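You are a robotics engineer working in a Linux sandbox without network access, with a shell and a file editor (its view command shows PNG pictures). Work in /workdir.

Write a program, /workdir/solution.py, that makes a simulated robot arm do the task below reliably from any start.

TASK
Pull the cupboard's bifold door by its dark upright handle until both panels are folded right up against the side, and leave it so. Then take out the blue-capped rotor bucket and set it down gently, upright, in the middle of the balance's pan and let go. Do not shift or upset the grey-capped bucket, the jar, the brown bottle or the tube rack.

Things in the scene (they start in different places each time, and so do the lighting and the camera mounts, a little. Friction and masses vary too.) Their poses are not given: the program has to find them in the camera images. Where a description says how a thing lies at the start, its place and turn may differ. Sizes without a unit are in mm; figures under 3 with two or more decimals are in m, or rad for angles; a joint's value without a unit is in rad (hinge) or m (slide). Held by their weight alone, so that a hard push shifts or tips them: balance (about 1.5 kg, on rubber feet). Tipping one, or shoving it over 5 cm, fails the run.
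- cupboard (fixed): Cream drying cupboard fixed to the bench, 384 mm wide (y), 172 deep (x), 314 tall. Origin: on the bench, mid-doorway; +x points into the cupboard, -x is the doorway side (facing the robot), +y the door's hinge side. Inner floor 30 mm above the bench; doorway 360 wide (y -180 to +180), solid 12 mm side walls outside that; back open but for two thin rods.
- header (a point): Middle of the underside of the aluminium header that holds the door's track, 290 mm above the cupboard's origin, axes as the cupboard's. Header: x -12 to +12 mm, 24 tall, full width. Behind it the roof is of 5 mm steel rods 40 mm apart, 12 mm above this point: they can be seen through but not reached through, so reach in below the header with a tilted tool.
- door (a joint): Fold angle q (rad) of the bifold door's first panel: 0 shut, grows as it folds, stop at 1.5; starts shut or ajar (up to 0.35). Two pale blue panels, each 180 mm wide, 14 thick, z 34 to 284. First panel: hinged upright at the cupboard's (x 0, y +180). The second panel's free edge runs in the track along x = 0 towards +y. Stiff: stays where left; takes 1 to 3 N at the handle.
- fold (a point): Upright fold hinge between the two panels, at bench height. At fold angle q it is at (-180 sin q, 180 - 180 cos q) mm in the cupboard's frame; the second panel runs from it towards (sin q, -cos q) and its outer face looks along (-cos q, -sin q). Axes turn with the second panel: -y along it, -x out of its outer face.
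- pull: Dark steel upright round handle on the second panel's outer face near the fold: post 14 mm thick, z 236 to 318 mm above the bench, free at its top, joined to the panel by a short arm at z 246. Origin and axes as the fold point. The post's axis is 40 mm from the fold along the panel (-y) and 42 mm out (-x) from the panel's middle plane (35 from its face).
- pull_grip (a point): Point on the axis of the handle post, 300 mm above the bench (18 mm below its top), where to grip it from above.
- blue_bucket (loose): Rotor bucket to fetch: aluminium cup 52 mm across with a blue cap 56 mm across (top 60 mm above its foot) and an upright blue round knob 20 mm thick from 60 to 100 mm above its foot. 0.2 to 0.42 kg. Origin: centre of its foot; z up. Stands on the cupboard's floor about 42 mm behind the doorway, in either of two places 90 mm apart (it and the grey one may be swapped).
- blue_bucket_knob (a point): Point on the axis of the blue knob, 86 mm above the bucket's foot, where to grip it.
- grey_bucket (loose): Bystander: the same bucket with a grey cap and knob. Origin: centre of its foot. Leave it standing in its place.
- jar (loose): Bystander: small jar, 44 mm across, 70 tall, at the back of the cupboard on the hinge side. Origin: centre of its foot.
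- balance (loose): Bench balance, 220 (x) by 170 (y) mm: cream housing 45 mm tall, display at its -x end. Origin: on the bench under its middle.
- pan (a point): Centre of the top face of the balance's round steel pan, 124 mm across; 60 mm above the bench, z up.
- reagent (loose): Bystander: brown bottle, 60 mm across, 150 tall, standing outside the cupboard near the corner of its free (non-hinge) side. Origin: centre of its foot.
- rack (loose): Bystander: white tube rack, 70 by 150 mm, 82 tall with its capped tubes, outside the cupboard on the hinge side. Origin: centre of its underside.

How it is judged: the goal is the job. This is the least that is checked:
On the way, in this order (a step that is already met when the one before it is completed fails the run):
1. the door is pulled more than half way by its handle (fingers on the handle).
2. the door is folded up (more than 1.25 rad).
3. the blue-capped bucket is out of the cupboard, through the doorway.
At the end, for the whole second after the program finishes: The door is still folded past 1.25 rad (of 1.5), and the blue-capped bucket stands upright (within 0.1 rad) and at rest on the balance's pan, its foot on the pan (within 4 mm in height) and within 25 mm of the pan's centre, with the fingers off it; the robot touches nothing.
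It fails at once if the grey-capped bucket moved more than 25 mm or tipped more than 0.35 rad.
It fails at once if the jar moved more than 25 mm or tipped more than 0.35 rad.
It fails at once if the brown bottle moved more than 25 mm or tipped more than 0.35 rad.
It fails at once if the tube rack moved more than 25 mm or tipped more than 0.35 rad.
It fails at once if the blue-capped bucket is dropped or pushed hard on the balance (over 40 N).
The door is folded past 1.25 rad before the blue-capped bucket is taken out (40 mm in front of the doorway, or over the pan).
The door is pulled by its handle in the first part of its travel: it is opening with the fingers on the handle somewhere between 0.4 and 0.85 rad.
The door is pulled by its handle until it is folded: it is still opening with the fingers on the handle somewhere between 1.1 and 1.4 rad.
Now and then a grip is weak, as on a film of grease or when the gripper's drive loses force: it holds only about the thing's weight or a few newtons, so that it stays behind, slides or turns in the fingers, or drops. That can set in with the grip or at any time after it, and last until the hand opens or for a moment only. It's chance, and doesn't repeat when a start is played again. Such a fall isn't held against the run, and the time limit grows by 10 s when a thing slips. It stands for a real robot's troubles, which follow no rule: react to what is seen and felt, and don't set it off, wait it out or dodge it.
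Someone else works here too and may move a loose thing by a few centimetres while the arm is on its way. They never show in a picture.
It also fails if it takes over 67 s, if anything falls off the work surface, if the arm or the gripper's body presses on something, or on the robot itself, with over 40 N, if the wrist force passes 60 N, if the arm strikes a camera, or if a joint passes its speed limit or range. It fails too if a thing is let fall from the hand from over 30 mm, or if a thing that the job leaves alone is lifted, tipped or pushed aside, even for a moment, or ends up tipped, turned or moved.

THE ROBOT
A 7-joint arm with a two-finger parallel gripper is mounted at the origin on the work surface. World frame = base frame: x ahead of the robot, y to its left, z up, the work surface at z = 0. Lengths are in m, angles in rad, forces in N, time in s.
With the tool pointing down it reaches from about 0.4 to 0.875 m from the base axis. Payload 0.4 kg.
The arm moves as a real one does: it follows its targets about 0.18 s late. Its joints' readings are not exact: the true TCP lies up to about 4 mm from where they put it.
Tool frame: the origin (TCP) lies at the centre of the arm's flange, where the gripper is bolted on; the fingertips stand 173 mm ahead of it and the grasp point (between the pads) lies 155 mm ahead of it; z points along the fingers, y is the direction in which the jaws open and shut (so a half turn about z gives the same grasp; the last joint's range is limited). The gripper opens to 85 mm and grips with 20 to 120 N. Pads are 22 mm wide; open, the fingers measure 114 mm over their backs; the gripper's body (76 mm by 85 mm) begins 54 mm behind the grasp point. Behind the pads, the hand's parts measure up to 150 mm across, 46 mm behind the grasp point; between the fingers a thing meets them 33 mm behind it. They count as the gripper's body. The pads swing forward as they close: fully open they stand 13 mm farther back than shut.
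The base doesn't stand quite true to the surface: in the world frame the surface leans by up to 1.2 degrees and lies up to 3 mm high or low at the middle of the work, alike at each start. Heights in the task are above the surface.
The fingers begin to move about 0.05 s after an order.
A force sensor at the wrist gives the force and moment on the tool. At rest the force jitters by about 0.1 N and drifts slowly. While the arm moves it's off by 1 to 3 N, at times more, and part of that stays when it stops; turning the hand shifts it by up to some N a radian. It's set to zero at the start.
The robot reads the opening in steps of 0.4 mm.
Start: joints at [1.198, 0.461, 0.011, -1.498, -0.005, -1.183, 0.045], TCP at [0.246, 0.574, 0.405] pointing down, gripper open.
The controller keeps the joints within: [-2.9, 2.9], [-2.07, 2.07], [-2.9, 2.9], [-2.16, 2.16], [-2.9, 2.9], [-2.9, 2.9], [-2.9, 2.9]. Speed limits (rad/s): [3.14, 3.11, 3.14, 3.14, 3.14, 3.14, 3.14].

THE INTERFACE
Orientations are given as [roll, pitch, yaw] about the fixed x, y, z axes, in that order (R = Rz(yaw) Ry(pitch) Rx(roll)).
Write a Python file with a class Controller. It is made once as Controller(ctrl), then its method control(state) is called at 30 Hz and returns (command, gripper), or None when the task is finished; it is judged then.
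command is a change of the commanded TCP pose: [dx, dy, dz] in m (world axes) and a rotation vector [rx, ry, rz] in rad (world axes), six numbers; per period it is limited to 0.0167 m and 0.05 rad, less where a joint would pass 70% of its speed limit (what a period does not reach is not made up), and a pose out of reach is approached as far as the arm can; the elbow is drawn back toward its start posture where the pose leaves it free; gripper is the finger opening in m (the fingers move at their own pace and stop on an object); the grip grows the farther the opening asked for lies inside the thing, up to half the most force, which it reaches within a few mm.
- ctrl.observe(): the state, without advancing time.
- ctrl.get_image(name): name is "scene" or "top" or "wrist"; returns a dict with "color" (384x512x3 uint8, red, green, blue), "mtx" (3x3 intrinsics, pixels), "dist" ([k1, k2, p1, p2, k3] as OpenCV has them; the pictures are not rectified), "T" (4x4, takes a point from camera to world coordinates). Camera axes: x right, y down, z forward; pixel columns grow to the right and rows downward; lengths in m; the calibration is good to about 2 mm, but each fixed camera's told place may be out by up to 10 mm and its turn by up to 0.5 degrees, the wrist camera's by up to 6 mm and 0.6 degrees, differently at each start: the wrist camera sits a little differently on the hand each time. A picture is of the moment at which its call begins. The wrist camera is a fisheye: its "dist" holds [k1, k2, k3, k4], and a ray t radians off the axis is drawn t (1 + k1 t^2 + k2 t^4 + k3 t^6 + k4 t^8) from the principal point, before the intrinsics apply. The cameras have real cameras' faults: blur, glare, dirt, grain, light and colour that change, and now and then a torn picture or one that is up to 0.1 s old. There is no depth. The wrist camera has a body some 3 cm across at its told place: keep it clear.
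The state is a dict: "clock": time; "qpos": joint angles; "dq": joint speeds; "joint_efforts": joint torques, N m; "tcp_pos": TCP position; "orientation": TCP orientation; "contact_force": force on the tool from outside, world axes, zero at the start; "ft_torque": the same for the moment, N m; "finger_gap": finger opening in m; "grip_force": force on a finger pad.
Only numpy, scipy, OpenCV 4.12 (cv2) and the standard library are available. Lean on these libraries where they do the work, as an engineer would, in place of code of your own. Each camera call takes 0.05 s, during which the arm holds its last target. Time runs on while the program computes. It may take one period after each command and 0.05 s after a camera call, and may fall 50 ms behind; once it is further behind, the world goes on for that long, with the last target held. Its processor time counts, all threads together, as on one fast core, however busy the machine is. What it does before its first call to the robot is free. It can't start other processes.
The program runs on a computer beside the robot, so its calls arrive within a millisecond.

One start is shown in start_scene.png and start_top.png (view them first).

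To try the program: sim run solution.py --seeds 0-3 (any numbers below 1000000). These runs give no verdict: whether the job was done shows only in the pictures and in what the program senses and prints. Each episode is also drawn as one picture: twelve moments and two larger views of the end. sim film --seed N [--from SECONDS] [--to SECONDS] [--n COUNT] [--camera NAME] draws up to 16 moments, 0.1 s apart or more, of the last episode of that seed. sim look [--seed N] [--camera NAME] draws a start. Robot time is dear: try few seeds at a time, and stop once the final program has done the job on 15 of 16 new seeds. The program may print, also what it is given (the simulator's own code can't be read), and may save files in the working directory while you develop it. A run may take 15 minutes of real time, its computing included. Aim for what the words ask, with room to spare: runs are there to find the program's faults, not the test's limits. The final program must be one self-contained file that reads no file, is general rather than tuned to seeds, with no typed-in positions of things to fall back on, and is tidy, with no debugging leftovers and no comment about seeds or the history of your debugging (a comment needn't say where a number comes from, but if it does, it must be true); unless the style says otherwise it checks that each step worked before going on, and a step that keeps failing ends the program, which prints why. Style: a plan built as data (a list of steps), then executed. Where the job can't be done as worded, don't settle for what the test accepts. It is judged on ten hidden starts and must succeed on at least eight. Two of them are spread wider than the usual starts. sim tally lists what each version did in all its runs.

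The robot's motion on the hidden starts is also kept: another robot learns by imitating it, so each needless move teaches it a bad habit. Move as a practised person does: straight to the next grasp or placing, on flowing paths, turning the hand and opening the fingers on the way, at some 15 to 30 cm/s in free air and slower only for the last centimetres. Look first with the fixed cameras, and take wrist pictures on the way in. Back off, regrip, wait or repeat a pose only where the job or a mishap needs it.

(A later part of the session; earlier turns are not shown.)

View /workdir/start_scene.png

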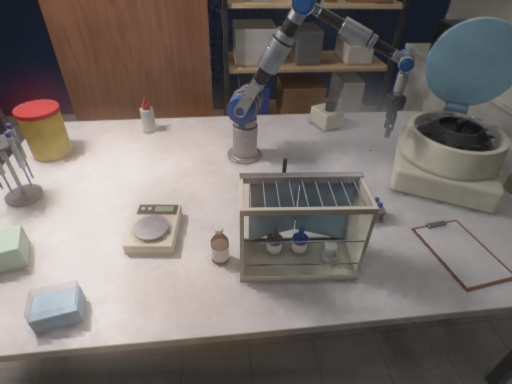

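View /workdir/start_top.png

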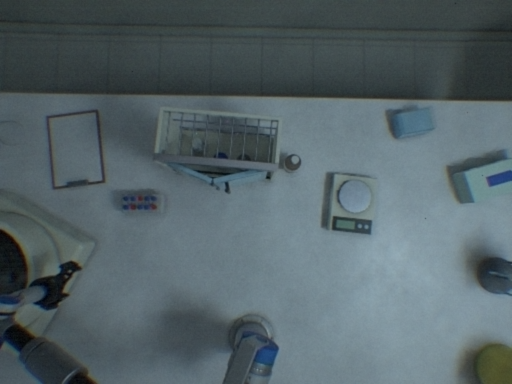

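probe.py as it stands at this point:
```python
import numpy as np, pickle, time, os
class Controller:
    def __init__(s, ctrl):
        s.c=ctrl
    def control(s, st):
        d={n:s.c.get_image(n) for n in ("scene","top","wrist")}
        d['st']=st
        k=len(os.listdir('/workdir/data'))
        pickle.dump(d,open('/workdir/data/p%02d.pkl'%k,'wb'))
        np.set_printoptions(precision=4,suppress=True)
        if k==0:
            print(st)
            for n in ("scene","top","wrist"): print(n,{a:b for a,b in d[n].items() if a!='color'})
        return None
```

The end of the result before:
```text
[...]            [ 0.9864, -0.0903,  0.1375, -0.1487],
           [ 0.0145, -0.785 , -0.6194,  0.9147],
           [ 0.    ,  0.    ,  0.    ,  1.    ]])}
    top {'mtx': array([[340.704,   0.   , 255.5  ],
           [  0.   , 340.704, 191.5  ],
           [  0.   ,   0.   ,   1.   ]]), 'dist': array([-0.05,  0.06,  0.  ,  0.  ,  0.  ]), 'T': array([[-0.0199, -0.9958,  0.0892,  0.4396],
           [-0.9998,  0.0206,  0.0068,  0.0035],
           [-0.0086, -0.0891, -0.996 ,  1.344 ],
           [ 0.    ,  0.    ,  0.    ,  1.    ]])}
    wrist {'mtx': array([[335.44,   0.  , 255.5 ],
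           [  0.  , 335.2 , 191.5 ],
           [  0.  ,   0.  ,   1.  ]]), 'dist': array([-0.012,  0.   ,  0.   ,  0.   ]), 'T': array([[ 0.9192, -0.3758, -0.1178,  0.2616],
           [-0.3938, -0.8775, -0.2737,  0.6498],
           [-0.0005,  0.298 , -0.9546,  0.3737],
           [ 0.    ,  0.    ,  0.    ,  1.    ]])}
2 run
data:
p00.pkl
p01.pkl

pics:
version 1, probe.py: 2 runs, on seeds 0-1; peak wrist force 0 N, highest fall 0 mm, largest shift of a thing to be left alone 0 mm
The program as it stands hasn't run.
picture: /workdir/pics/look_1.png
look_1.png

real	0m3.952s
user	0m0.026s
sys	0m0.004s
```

```bash
cd /workdir; cat > v.py <<'E'
import pickle,cv2,numpy as np
np.set_printoptions(precision=4,suppress=True)
for k in (0,1):
    d=pickle.load(open('data/p%02d.pkl'%k,'rb'))
    print(d['st'])
    for n in ("scene","top","wrist"):
        print(n,{a:b for a,b in d[n].items() if a!='color'})
        cv2.imwrite('pics/p%d_%s.png'%(k,n),cv2.resize(d[n]['color'][:,:,::-1],None,fx=3,fy=3,interpolation=cv2.INTER_CUBIC))
E
python3 v.py; python3 -c "
import cv2;print(cv2.imread('pics/look_1.png').shape)"
```

View /workdir/pics/look_1.png

View /workdir/pics/p0_scene.png

View /workdir/pics/p0_top.png

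View /workdir/pics/p0_wrist.png

```text
{'clock': 0.0, 'qpos': array([ 1.1982,  0.4612,  0.0116, -1.4991, -0.0054, -1.1828,  0.045 ]), 'dq': array([-0.0031, -0.0002,  0.0042,  0.0024,  0.0015,  0.0042,  0.0017]), 'joint_efforts': array([  0.1709, -33.9183,  -0.9552,  10.3822,  -0.4025,  -0.021 ,
         0.0077]), 'tcp_pos': array([0.246 , 0.5744, 0.4039]), 'orientation': array([-3.1415,  0.0015,  1.166 ]), 'contact_force': array([0., 0., 0.]), 'ft_torque': array([ 0.0035, -0.008 ,  0.0024]), 'grip_force': 0.0, 'finger_gap': 0.085376}
scene {'mtx': array([[347.368,   0.   , 255.436],
       [  0.   , 346.912, 190.284],
       [  0.   ,   0.   ,   1.   ]]), 'dist': array([-0.0513,  0.063 , -0.0003,  0.0013, -0.0217]), 'T': array([[ 0.1638,  0.6129, -0.773 ,  1.4658],
       [ 0.9864, -0.0903,  0.1375, -0.1487],
       [ 0.0145, -0.785 , -0.6194,  0.9147],
       [ 0.    ,  0.    ,  0.    ,  1.    ]])}
top {'mtx': array([[340.704,   0.   , 255.5  ],
       [  0.   , 340.704, 191.5  ],
       [  0.   ,   0.   ,   1.   ]]), 'dist': array([-0.05,  0.06,  0.  ,  0.  ,  0.  ]), 'T': array([[-0.0199, -0.9958,  0.0892,  0.4396],
       [-0.9998,  0.0206,  0.0068,  0.0035],
       [-0.0086, -0.0891, -0.996 ,  1.344 ],
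       [ 0.    ,  0.    ,  0.    ,  1.    ]])}
wrist {'mtx': array([[335.44,   0.  , 255.5 ],
       [  0.  , 335.2 , 191.5 ],
       [  0.  ,   0.  ,   1.  ]]), 'dist': array([-0.012,  0.   ,  0.   ,  0.   ]), 'T': array([[ 0.9192, -0.3758, -0.1178,  0.2616],
       [-0.3938, -0.8775, -0.2737,  0.6498],
       [-0.0005,  0.298 , -0.9546,  0.3737],
       [ 0.    ,  0.    ,  0.    ,  1.    ]])}
{'clock': 0.0, 'qpos': array([ 1.1982,  0.4612,  0.0116, -1.4991, -0.0054, -1.1828,  0.045 ]), 'dq': array([-0.0036, -0.0016, -0.0029, -0.0008,  0.0011,  0.007 ,  0.0007]), 'joint_efforts': array([  0.1698, -33.9267,  -0.9592,  10.3722,  -0.41  ,  -0.0243,
         0.0078]), 'tcp_pos': array([0.246 , 0.5744, 0.4039]), 'orientation': array([-3.1415,  0.0015,  1.166 ]), 'contact_force': array([0., 0., 0.]), 'ft_torque': array([-0.0024, -0.0015, -0.0035]), 'grip_force': 0.0, 'finger_gap': 0.085376}
scene {'mtx': array([[347.368,   0.   , 255.436],
       [  0.   , 346.912, 190.284],
       [  0.   ,   0.   ,   1.   ]]), 'dist': array([-0.0513,  0.063 , -0.0003,  0.0013, -0.0217]), 'T': array([[ 0.1372,  0.6308, -0.7637,  1.461 ],
       [ 0.9905, -0.0778,  0.1137, -0.1286],
       [ 0.0123, -0.7721, -0.6354,  0.9569],
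       [ 0.    ,  0.    ,  0.    ,  1.    ]])}
top {'mtx': array([[340.704,   0.   , 255.5  ],
       [  0.   , 340.704, 191.5  ],
       [  0.   ,   0.   ,   1.   ]]), 'dist': array([-0.05,  0.06,  0.  ,  0.  ,  0.  ]), 'T': array([[-0.0102, -0.9968,  0.079 ,  0.4622],
       [-0.9999,  0.0103,  0.0009, -0.0085],
       [-0.0017, -0.079 , -0.9969,  1.3262],
       [ 0.    ,  0.    ,  0.    ,  1.    ]])}
wrist {'mtx': array([[335.44,   0.  , 255.5 ],
       [  0.  , 335.2 , 191.5 ],
       [  0.  ,   0.  ,   1.  ]]), 'dist': array([-0.012,  0.   ,  0.   ,  0.   ]), 'T': array([[ 0.9192, -0.3758, -0.1178,  0.2616],
       [-0.3938, -0.8775, -0.2737,  0.6498],
       [-0.0005,  0.298 , -0.9546,  0.3737],
       [ 0.    ,  0.    ,  0.    ,  1.    ]])}
(384, 512, 3)
```

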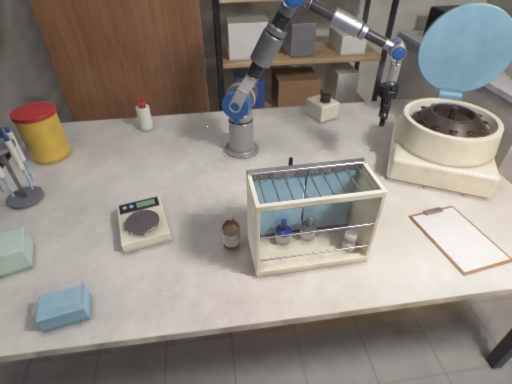

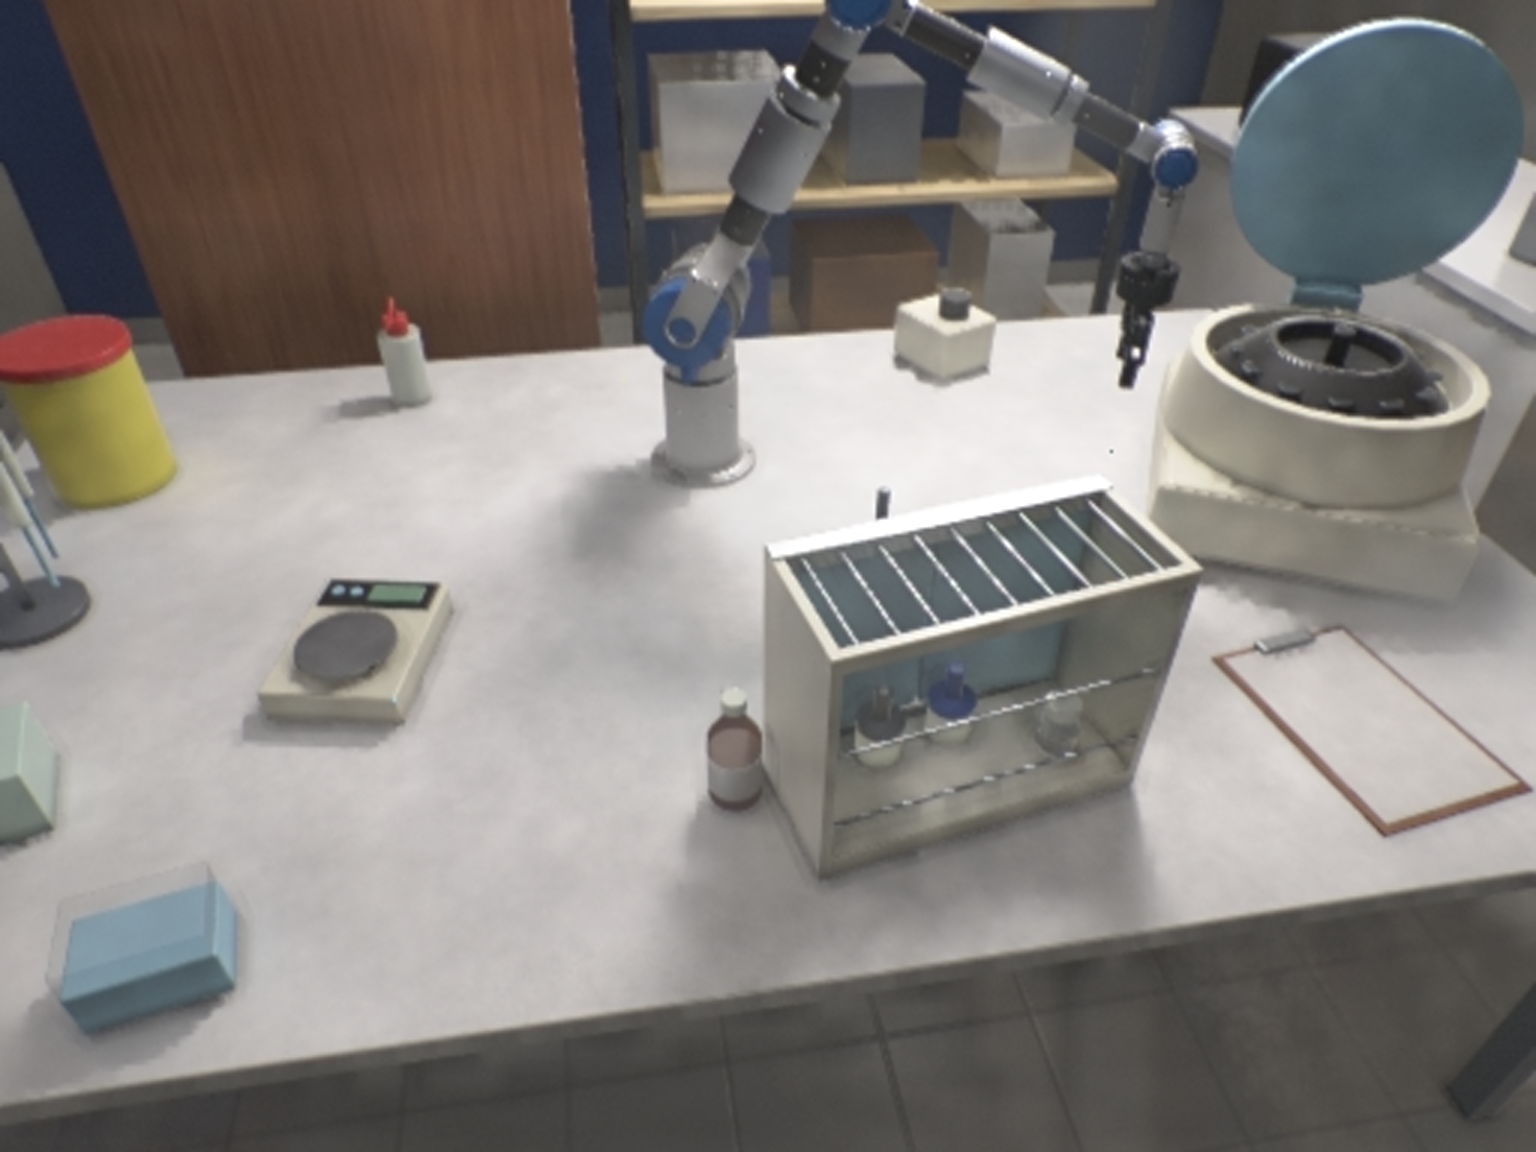

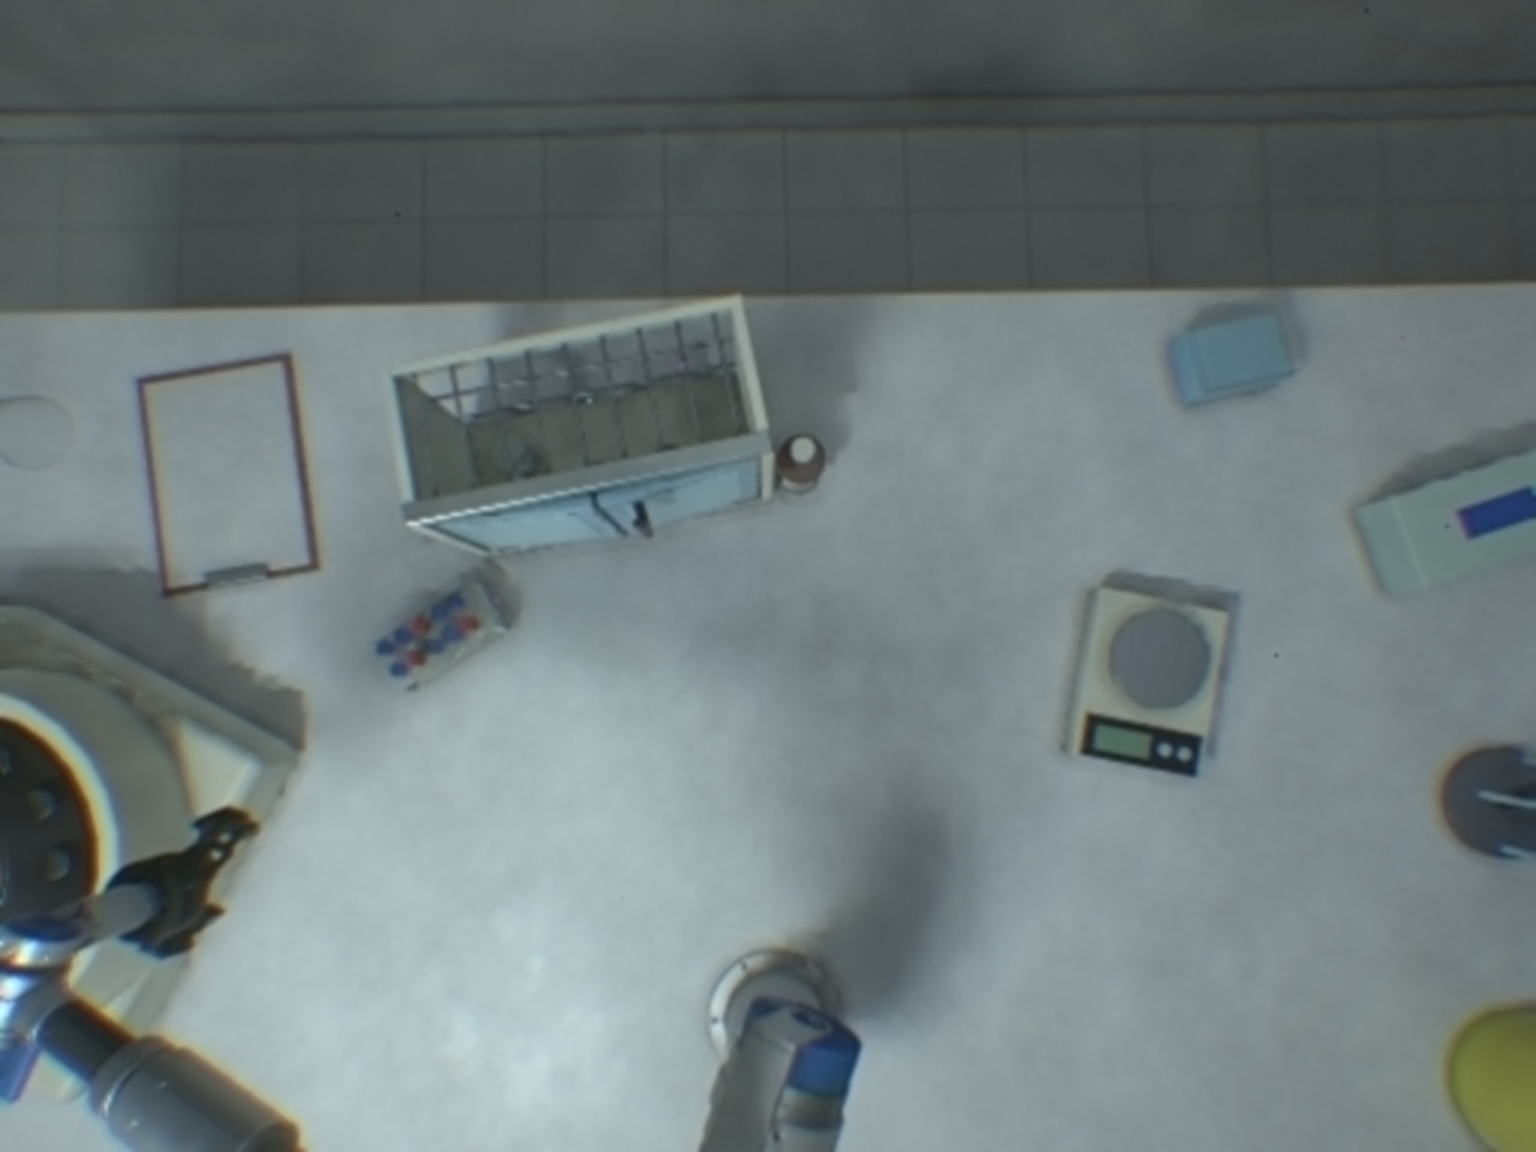

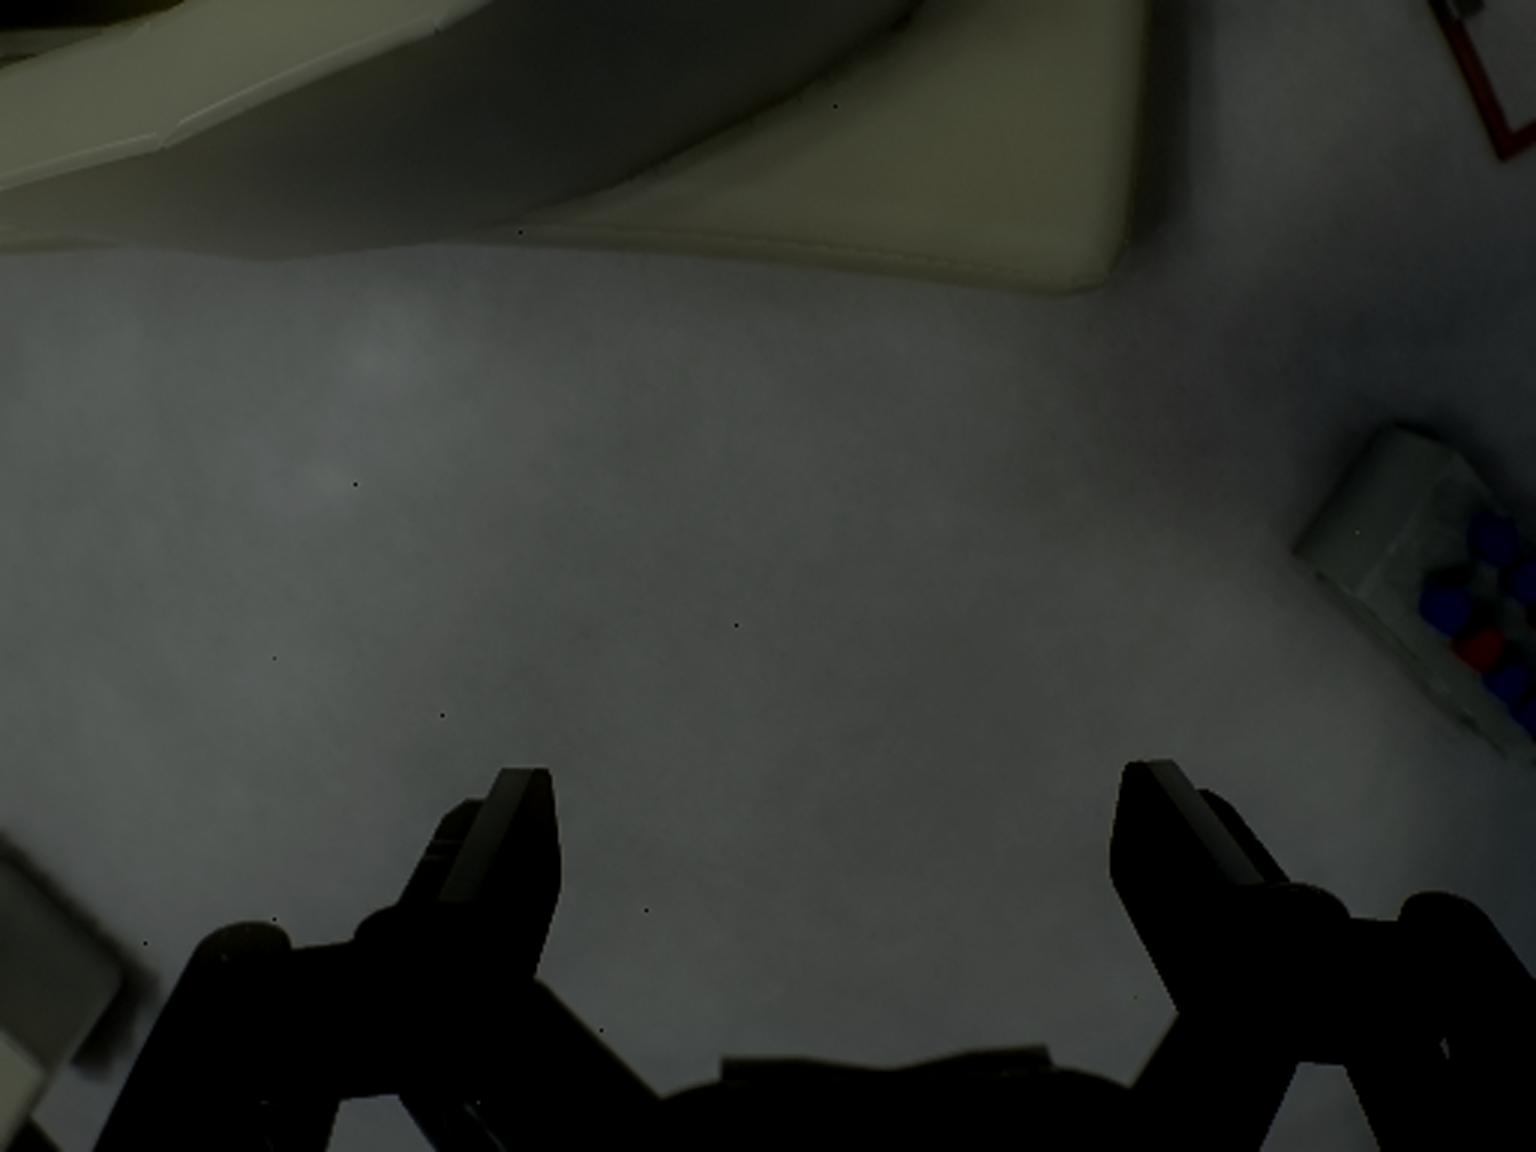

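```bash
cd /workdir; mkdir -p looks; for s in $(seq 10 21); do for c in top scene; do f=$(sim look --seed $s --camera $c | awk '{print $2}'); mv $f looks/${c}_$s.png; done; done; python3 -c "
import cv2,numpy as np
for c in ('top','scene'):
    I=[cv2.imread('looks/%s_%d.png'%(c,s)) for s in range(10,22)]
    cv2.imwrite('pics/m_%s.png'%c,np.vstack([np.hstack(I[i*4:i*4+4]) for i in range(3)]))
"
```

View /workdir/pics/m_top.png

View /workdir/pics/m_scene.png

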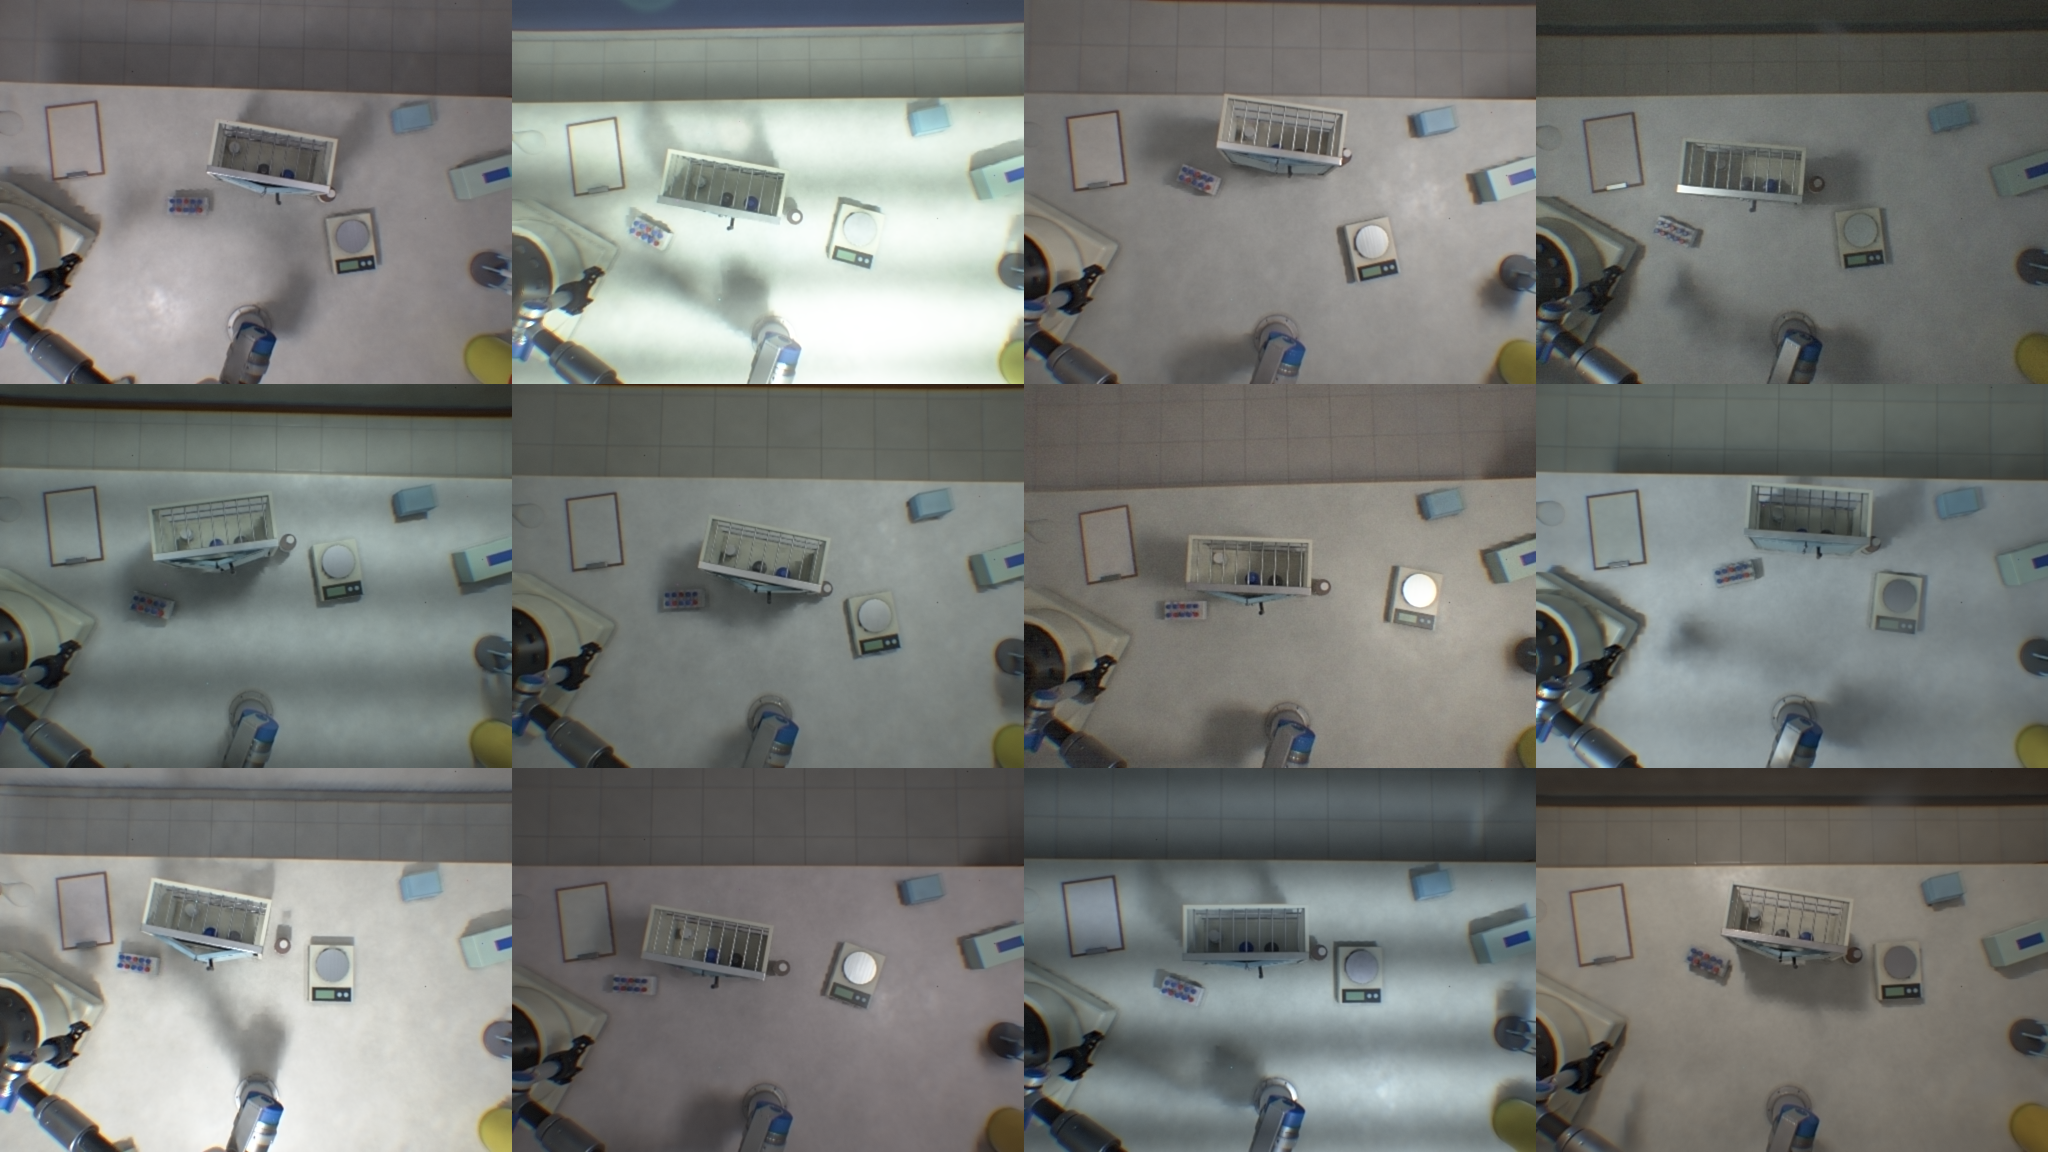

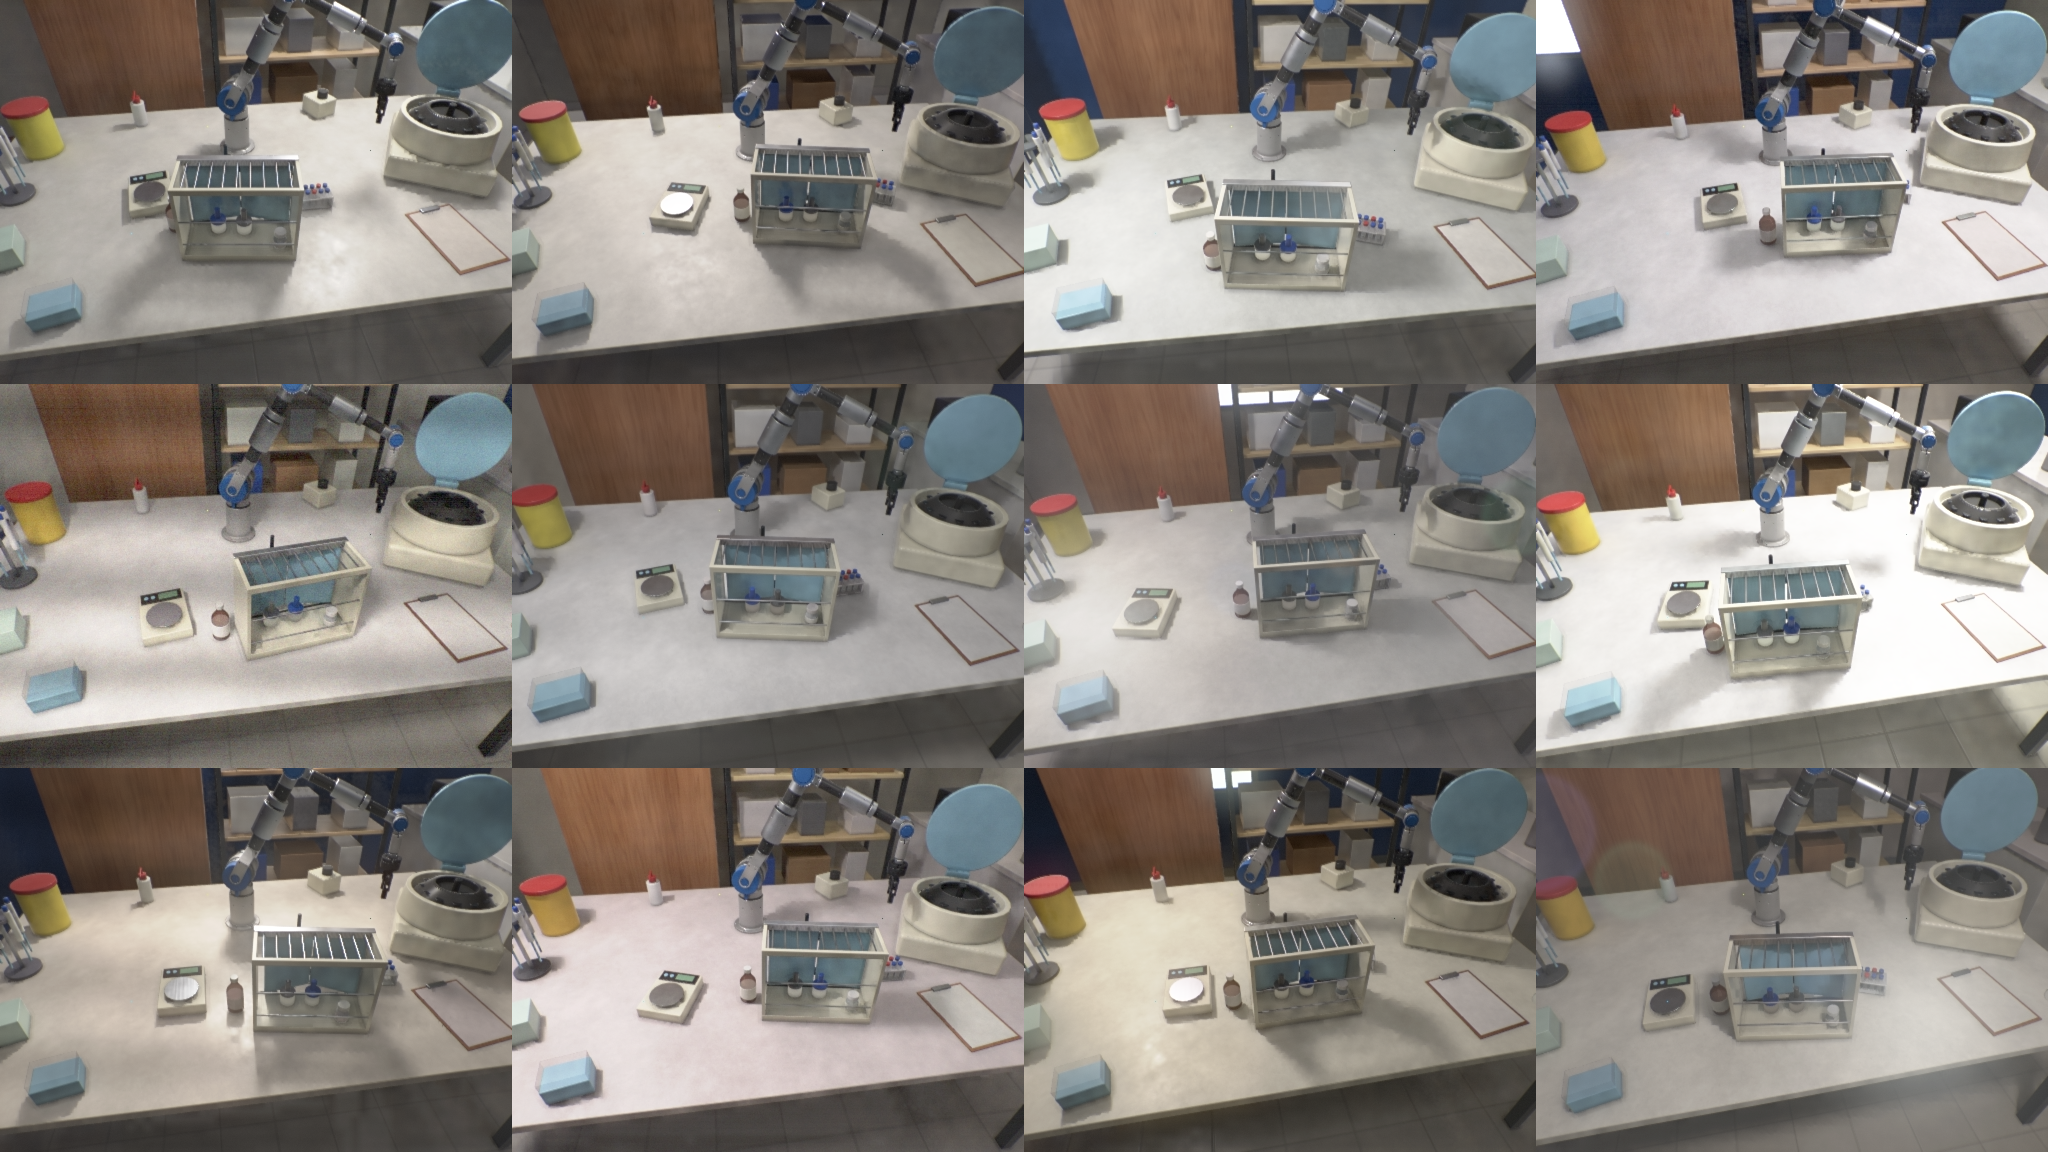

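```bash
cd /workdir; cat > probe.py <<'E'
import pickle
class Controller:
    def __init__(s, ctrl):
        s.c=ctrl
    def control(s, st):
        d={n:s.c.get_image(n) for n in ("scene","top","wrist")}
        d['st']=st
        pickle.dump(d,open('/workdir/data/last.pkl','wb'))
        return None
E
mv data/p00.pkl data/s1.pkl; mv data/p01.pkl data/s0.pkl; for s in $(seq 10 25); do sim run probe.py --seeds $s >/dev/null; mv data/last.pkl data/s$s.pkl; done; ls data pics
cat > v.py <<'E'
import pickle,cv2,numpy as np
np.set_printoptions(precision=4,suppress=True)
from scipy.spatial.transform import Rotation as R
W=[]
for k in range(10,22):
    d=pickle.load(open('data/s%d.pkl'%k,'rb'))
    st=d['st'];Rt=R.from_euler('xyz',st['orientation']).as_matrix();T=d['wrist']['T']
    if k<13: print(Rt.T@(T[:3,3]-st['tcp_pos']),'\n',Rt.T@T[:3,:3])
    print(d['top']['T'][:3,3],d['scene']['T'][:3,3])
    W.append(d['wrist']['color'][:,:,::-1])
cv2.imwrite('pics/m.png',np.vstack([np.hstack(W[i*4:i*4+4]) for i in range(3)]))
E
python3 v.py
```

View /workdir/pics/m.png

```text
data:
s0.pkl
s1.pkl
s10.pkl
s11.pkl
s12.pkl
s13.pkl
s14.pkl
s15.pkl
s16.pkl
s17.pkl
s18.pkl
s19.pkl
s20.pkl
s21.pkl
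s22.pkl
s23.pkl
s24.pkl
s25.pkl

pics:
look_1.png
m_scene.png
m_top.png
p0_scene.png
p0_top.png
p0_wrist.png
p1_scene.png
p1_top.png
p1_wrist.png
[ 0.0756 -0.0154  0.0301] 
 [[-0.     -0.955  -0.2965]
 [ 1.      0.0001 -0.0004]
 [ 0.0005 -0.2965  0.955 ]]
[ 0.4788 -0.01    1.3553] [ 1.4642 -0.12    0.94  ]
[ 0.0756 -0.0154  0.0301] 
 [[-0.     -0.955  -0.2965]
 [ 1.      0.0001 -0.0005]
 [ 0.0005 -0.2965  0.955 ]]
[ 0.4464 -0.0061  1.3562] [ 1.4551 -0.111   0.9389]
[ 0.0756 -0.0154  0.0301] 
 [[ 0.     -0.955  -0.2966]
 [ 1.      0.0002 -0.0004]
 [ 0.0005 -0.2966  0.955 ]]
[0.4592 0.0093 1.3376] [ 1.4668 -0.1195  0.9488]
[0.4759 0.0007 1.3541] [ 1.4833 -0.1244  0.9443]
[0.4723 0.0053 1.3437] [ 1.4788 -0.1355  0.9338]
[0.4513 0.0056 1.3523] [ 1.4618 -0.1525  0.924 ]
[ 0.4497 -0.0206  1.3484] [ 1.4867 -0.1286  0.9238]
[0.4775 0.0155 1.3353] [ 1.476  -0.1393  0.9408]
[ 0.4635 -0.0155  1.3452] [ 1.474  -0.1234  0.9187]
[ 0.4773 -0.0032  1.3431] [ 1.4891 -0.1303  0.9301]
[0.4741 0.0188 1.3549] [ 1.4722 -0.1426  0.9572]
[0.4735 0.0187 1.3389] [ 1.4608 -0.1482  0.9581]
```

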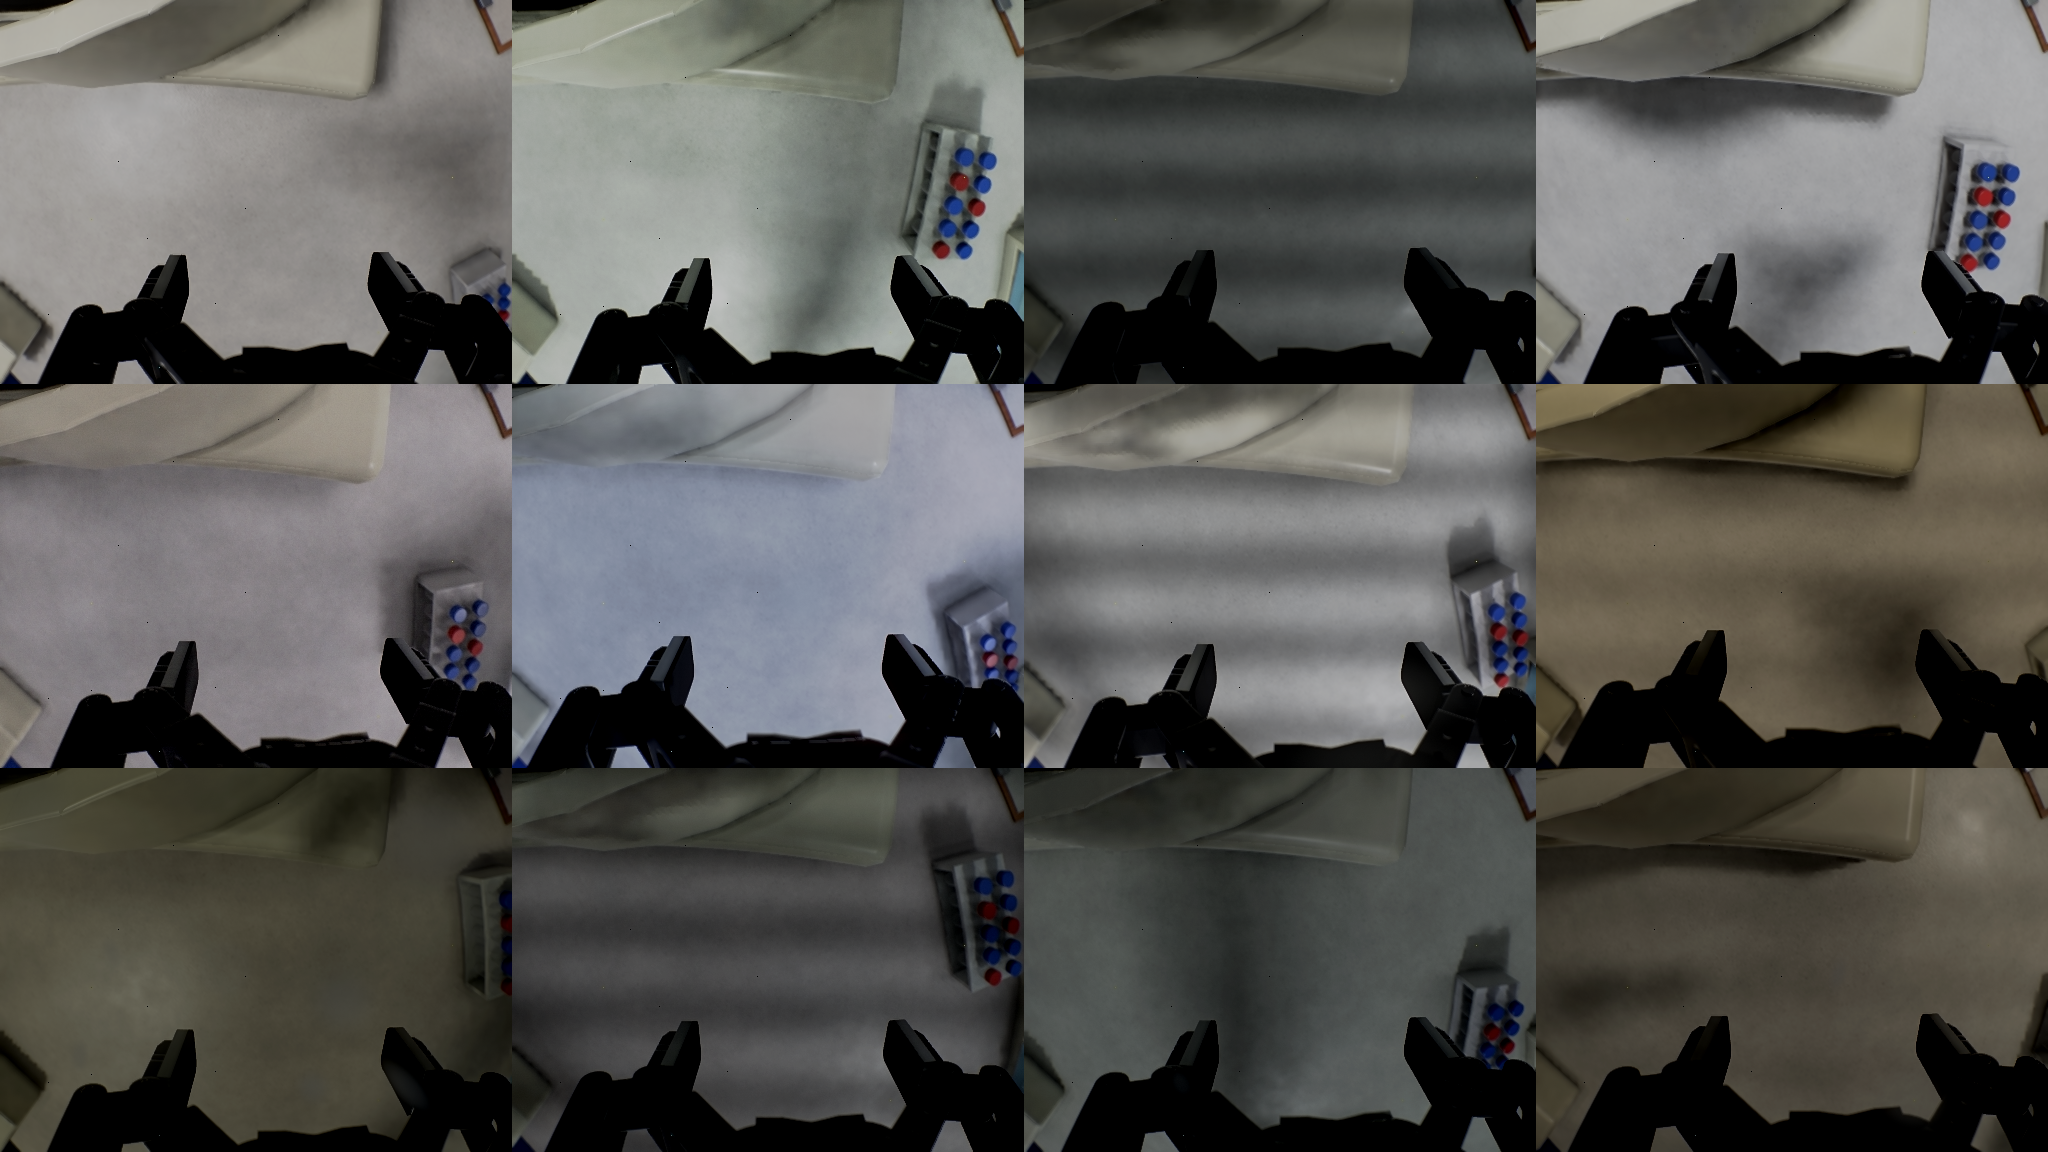

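```bash
cd /workdir; cat > dev1.py <<'E'
import pickle,cv2,numpy as np,time
np.set_printoptions(precision=4,suppress=True,linewidth=150)
SE=[0,1]+list(range(10,26))
def load(k): return pickle.load(open('data/s%d.pkl'%k,'rb'))
def proj(im,P):
    T=im['T'];p=(P-T[:3,3])@T[:3,:3];x=p[...,0]/p[...,2];y=p[...,1]/p[...,2];r=x*x+y*y
    k1,k2,p1,p2,k3=im['dist'];f=1+r*(k1+r*(k2+r*k3))
    u=x*f+2*p1*x*y+p2*(r+2*x*x);v=y*f+p1*(r+2*y*y)+2*p2*x*y;K=im['mtx']
    return np.stack([u*K[0,0]+K[0,2],v*K[1,1]+K[1,2]],-1)
def rect(im,z,x0,x1,y0,y1,s):
    X,Y=np.meshgrid(np.arange(x0,x1,s),np.arange(y0,y1,s),indexing='ij')
    uv=proj(im,np.stack([X,Y,0*X+z],-1)).astype(np.float32)
    return cv2.remap(im['color'],uv[...,0],uv[...,1],cv2.INTER_CUBIC)
if __name__=='__main__':
    o=[]
    for k in (0,12,16,18):
        d=load(k)
        o.append(np.hstack([rect(d[n],.314,.38,.9,-.3,.4,.001)[:,:,::-1] for n in('top','scene')]))
    cv2.imwrite('pics/m.png',np.vstack(o))
E
python3 dev1.py
```

View /workdir/pics/m.png

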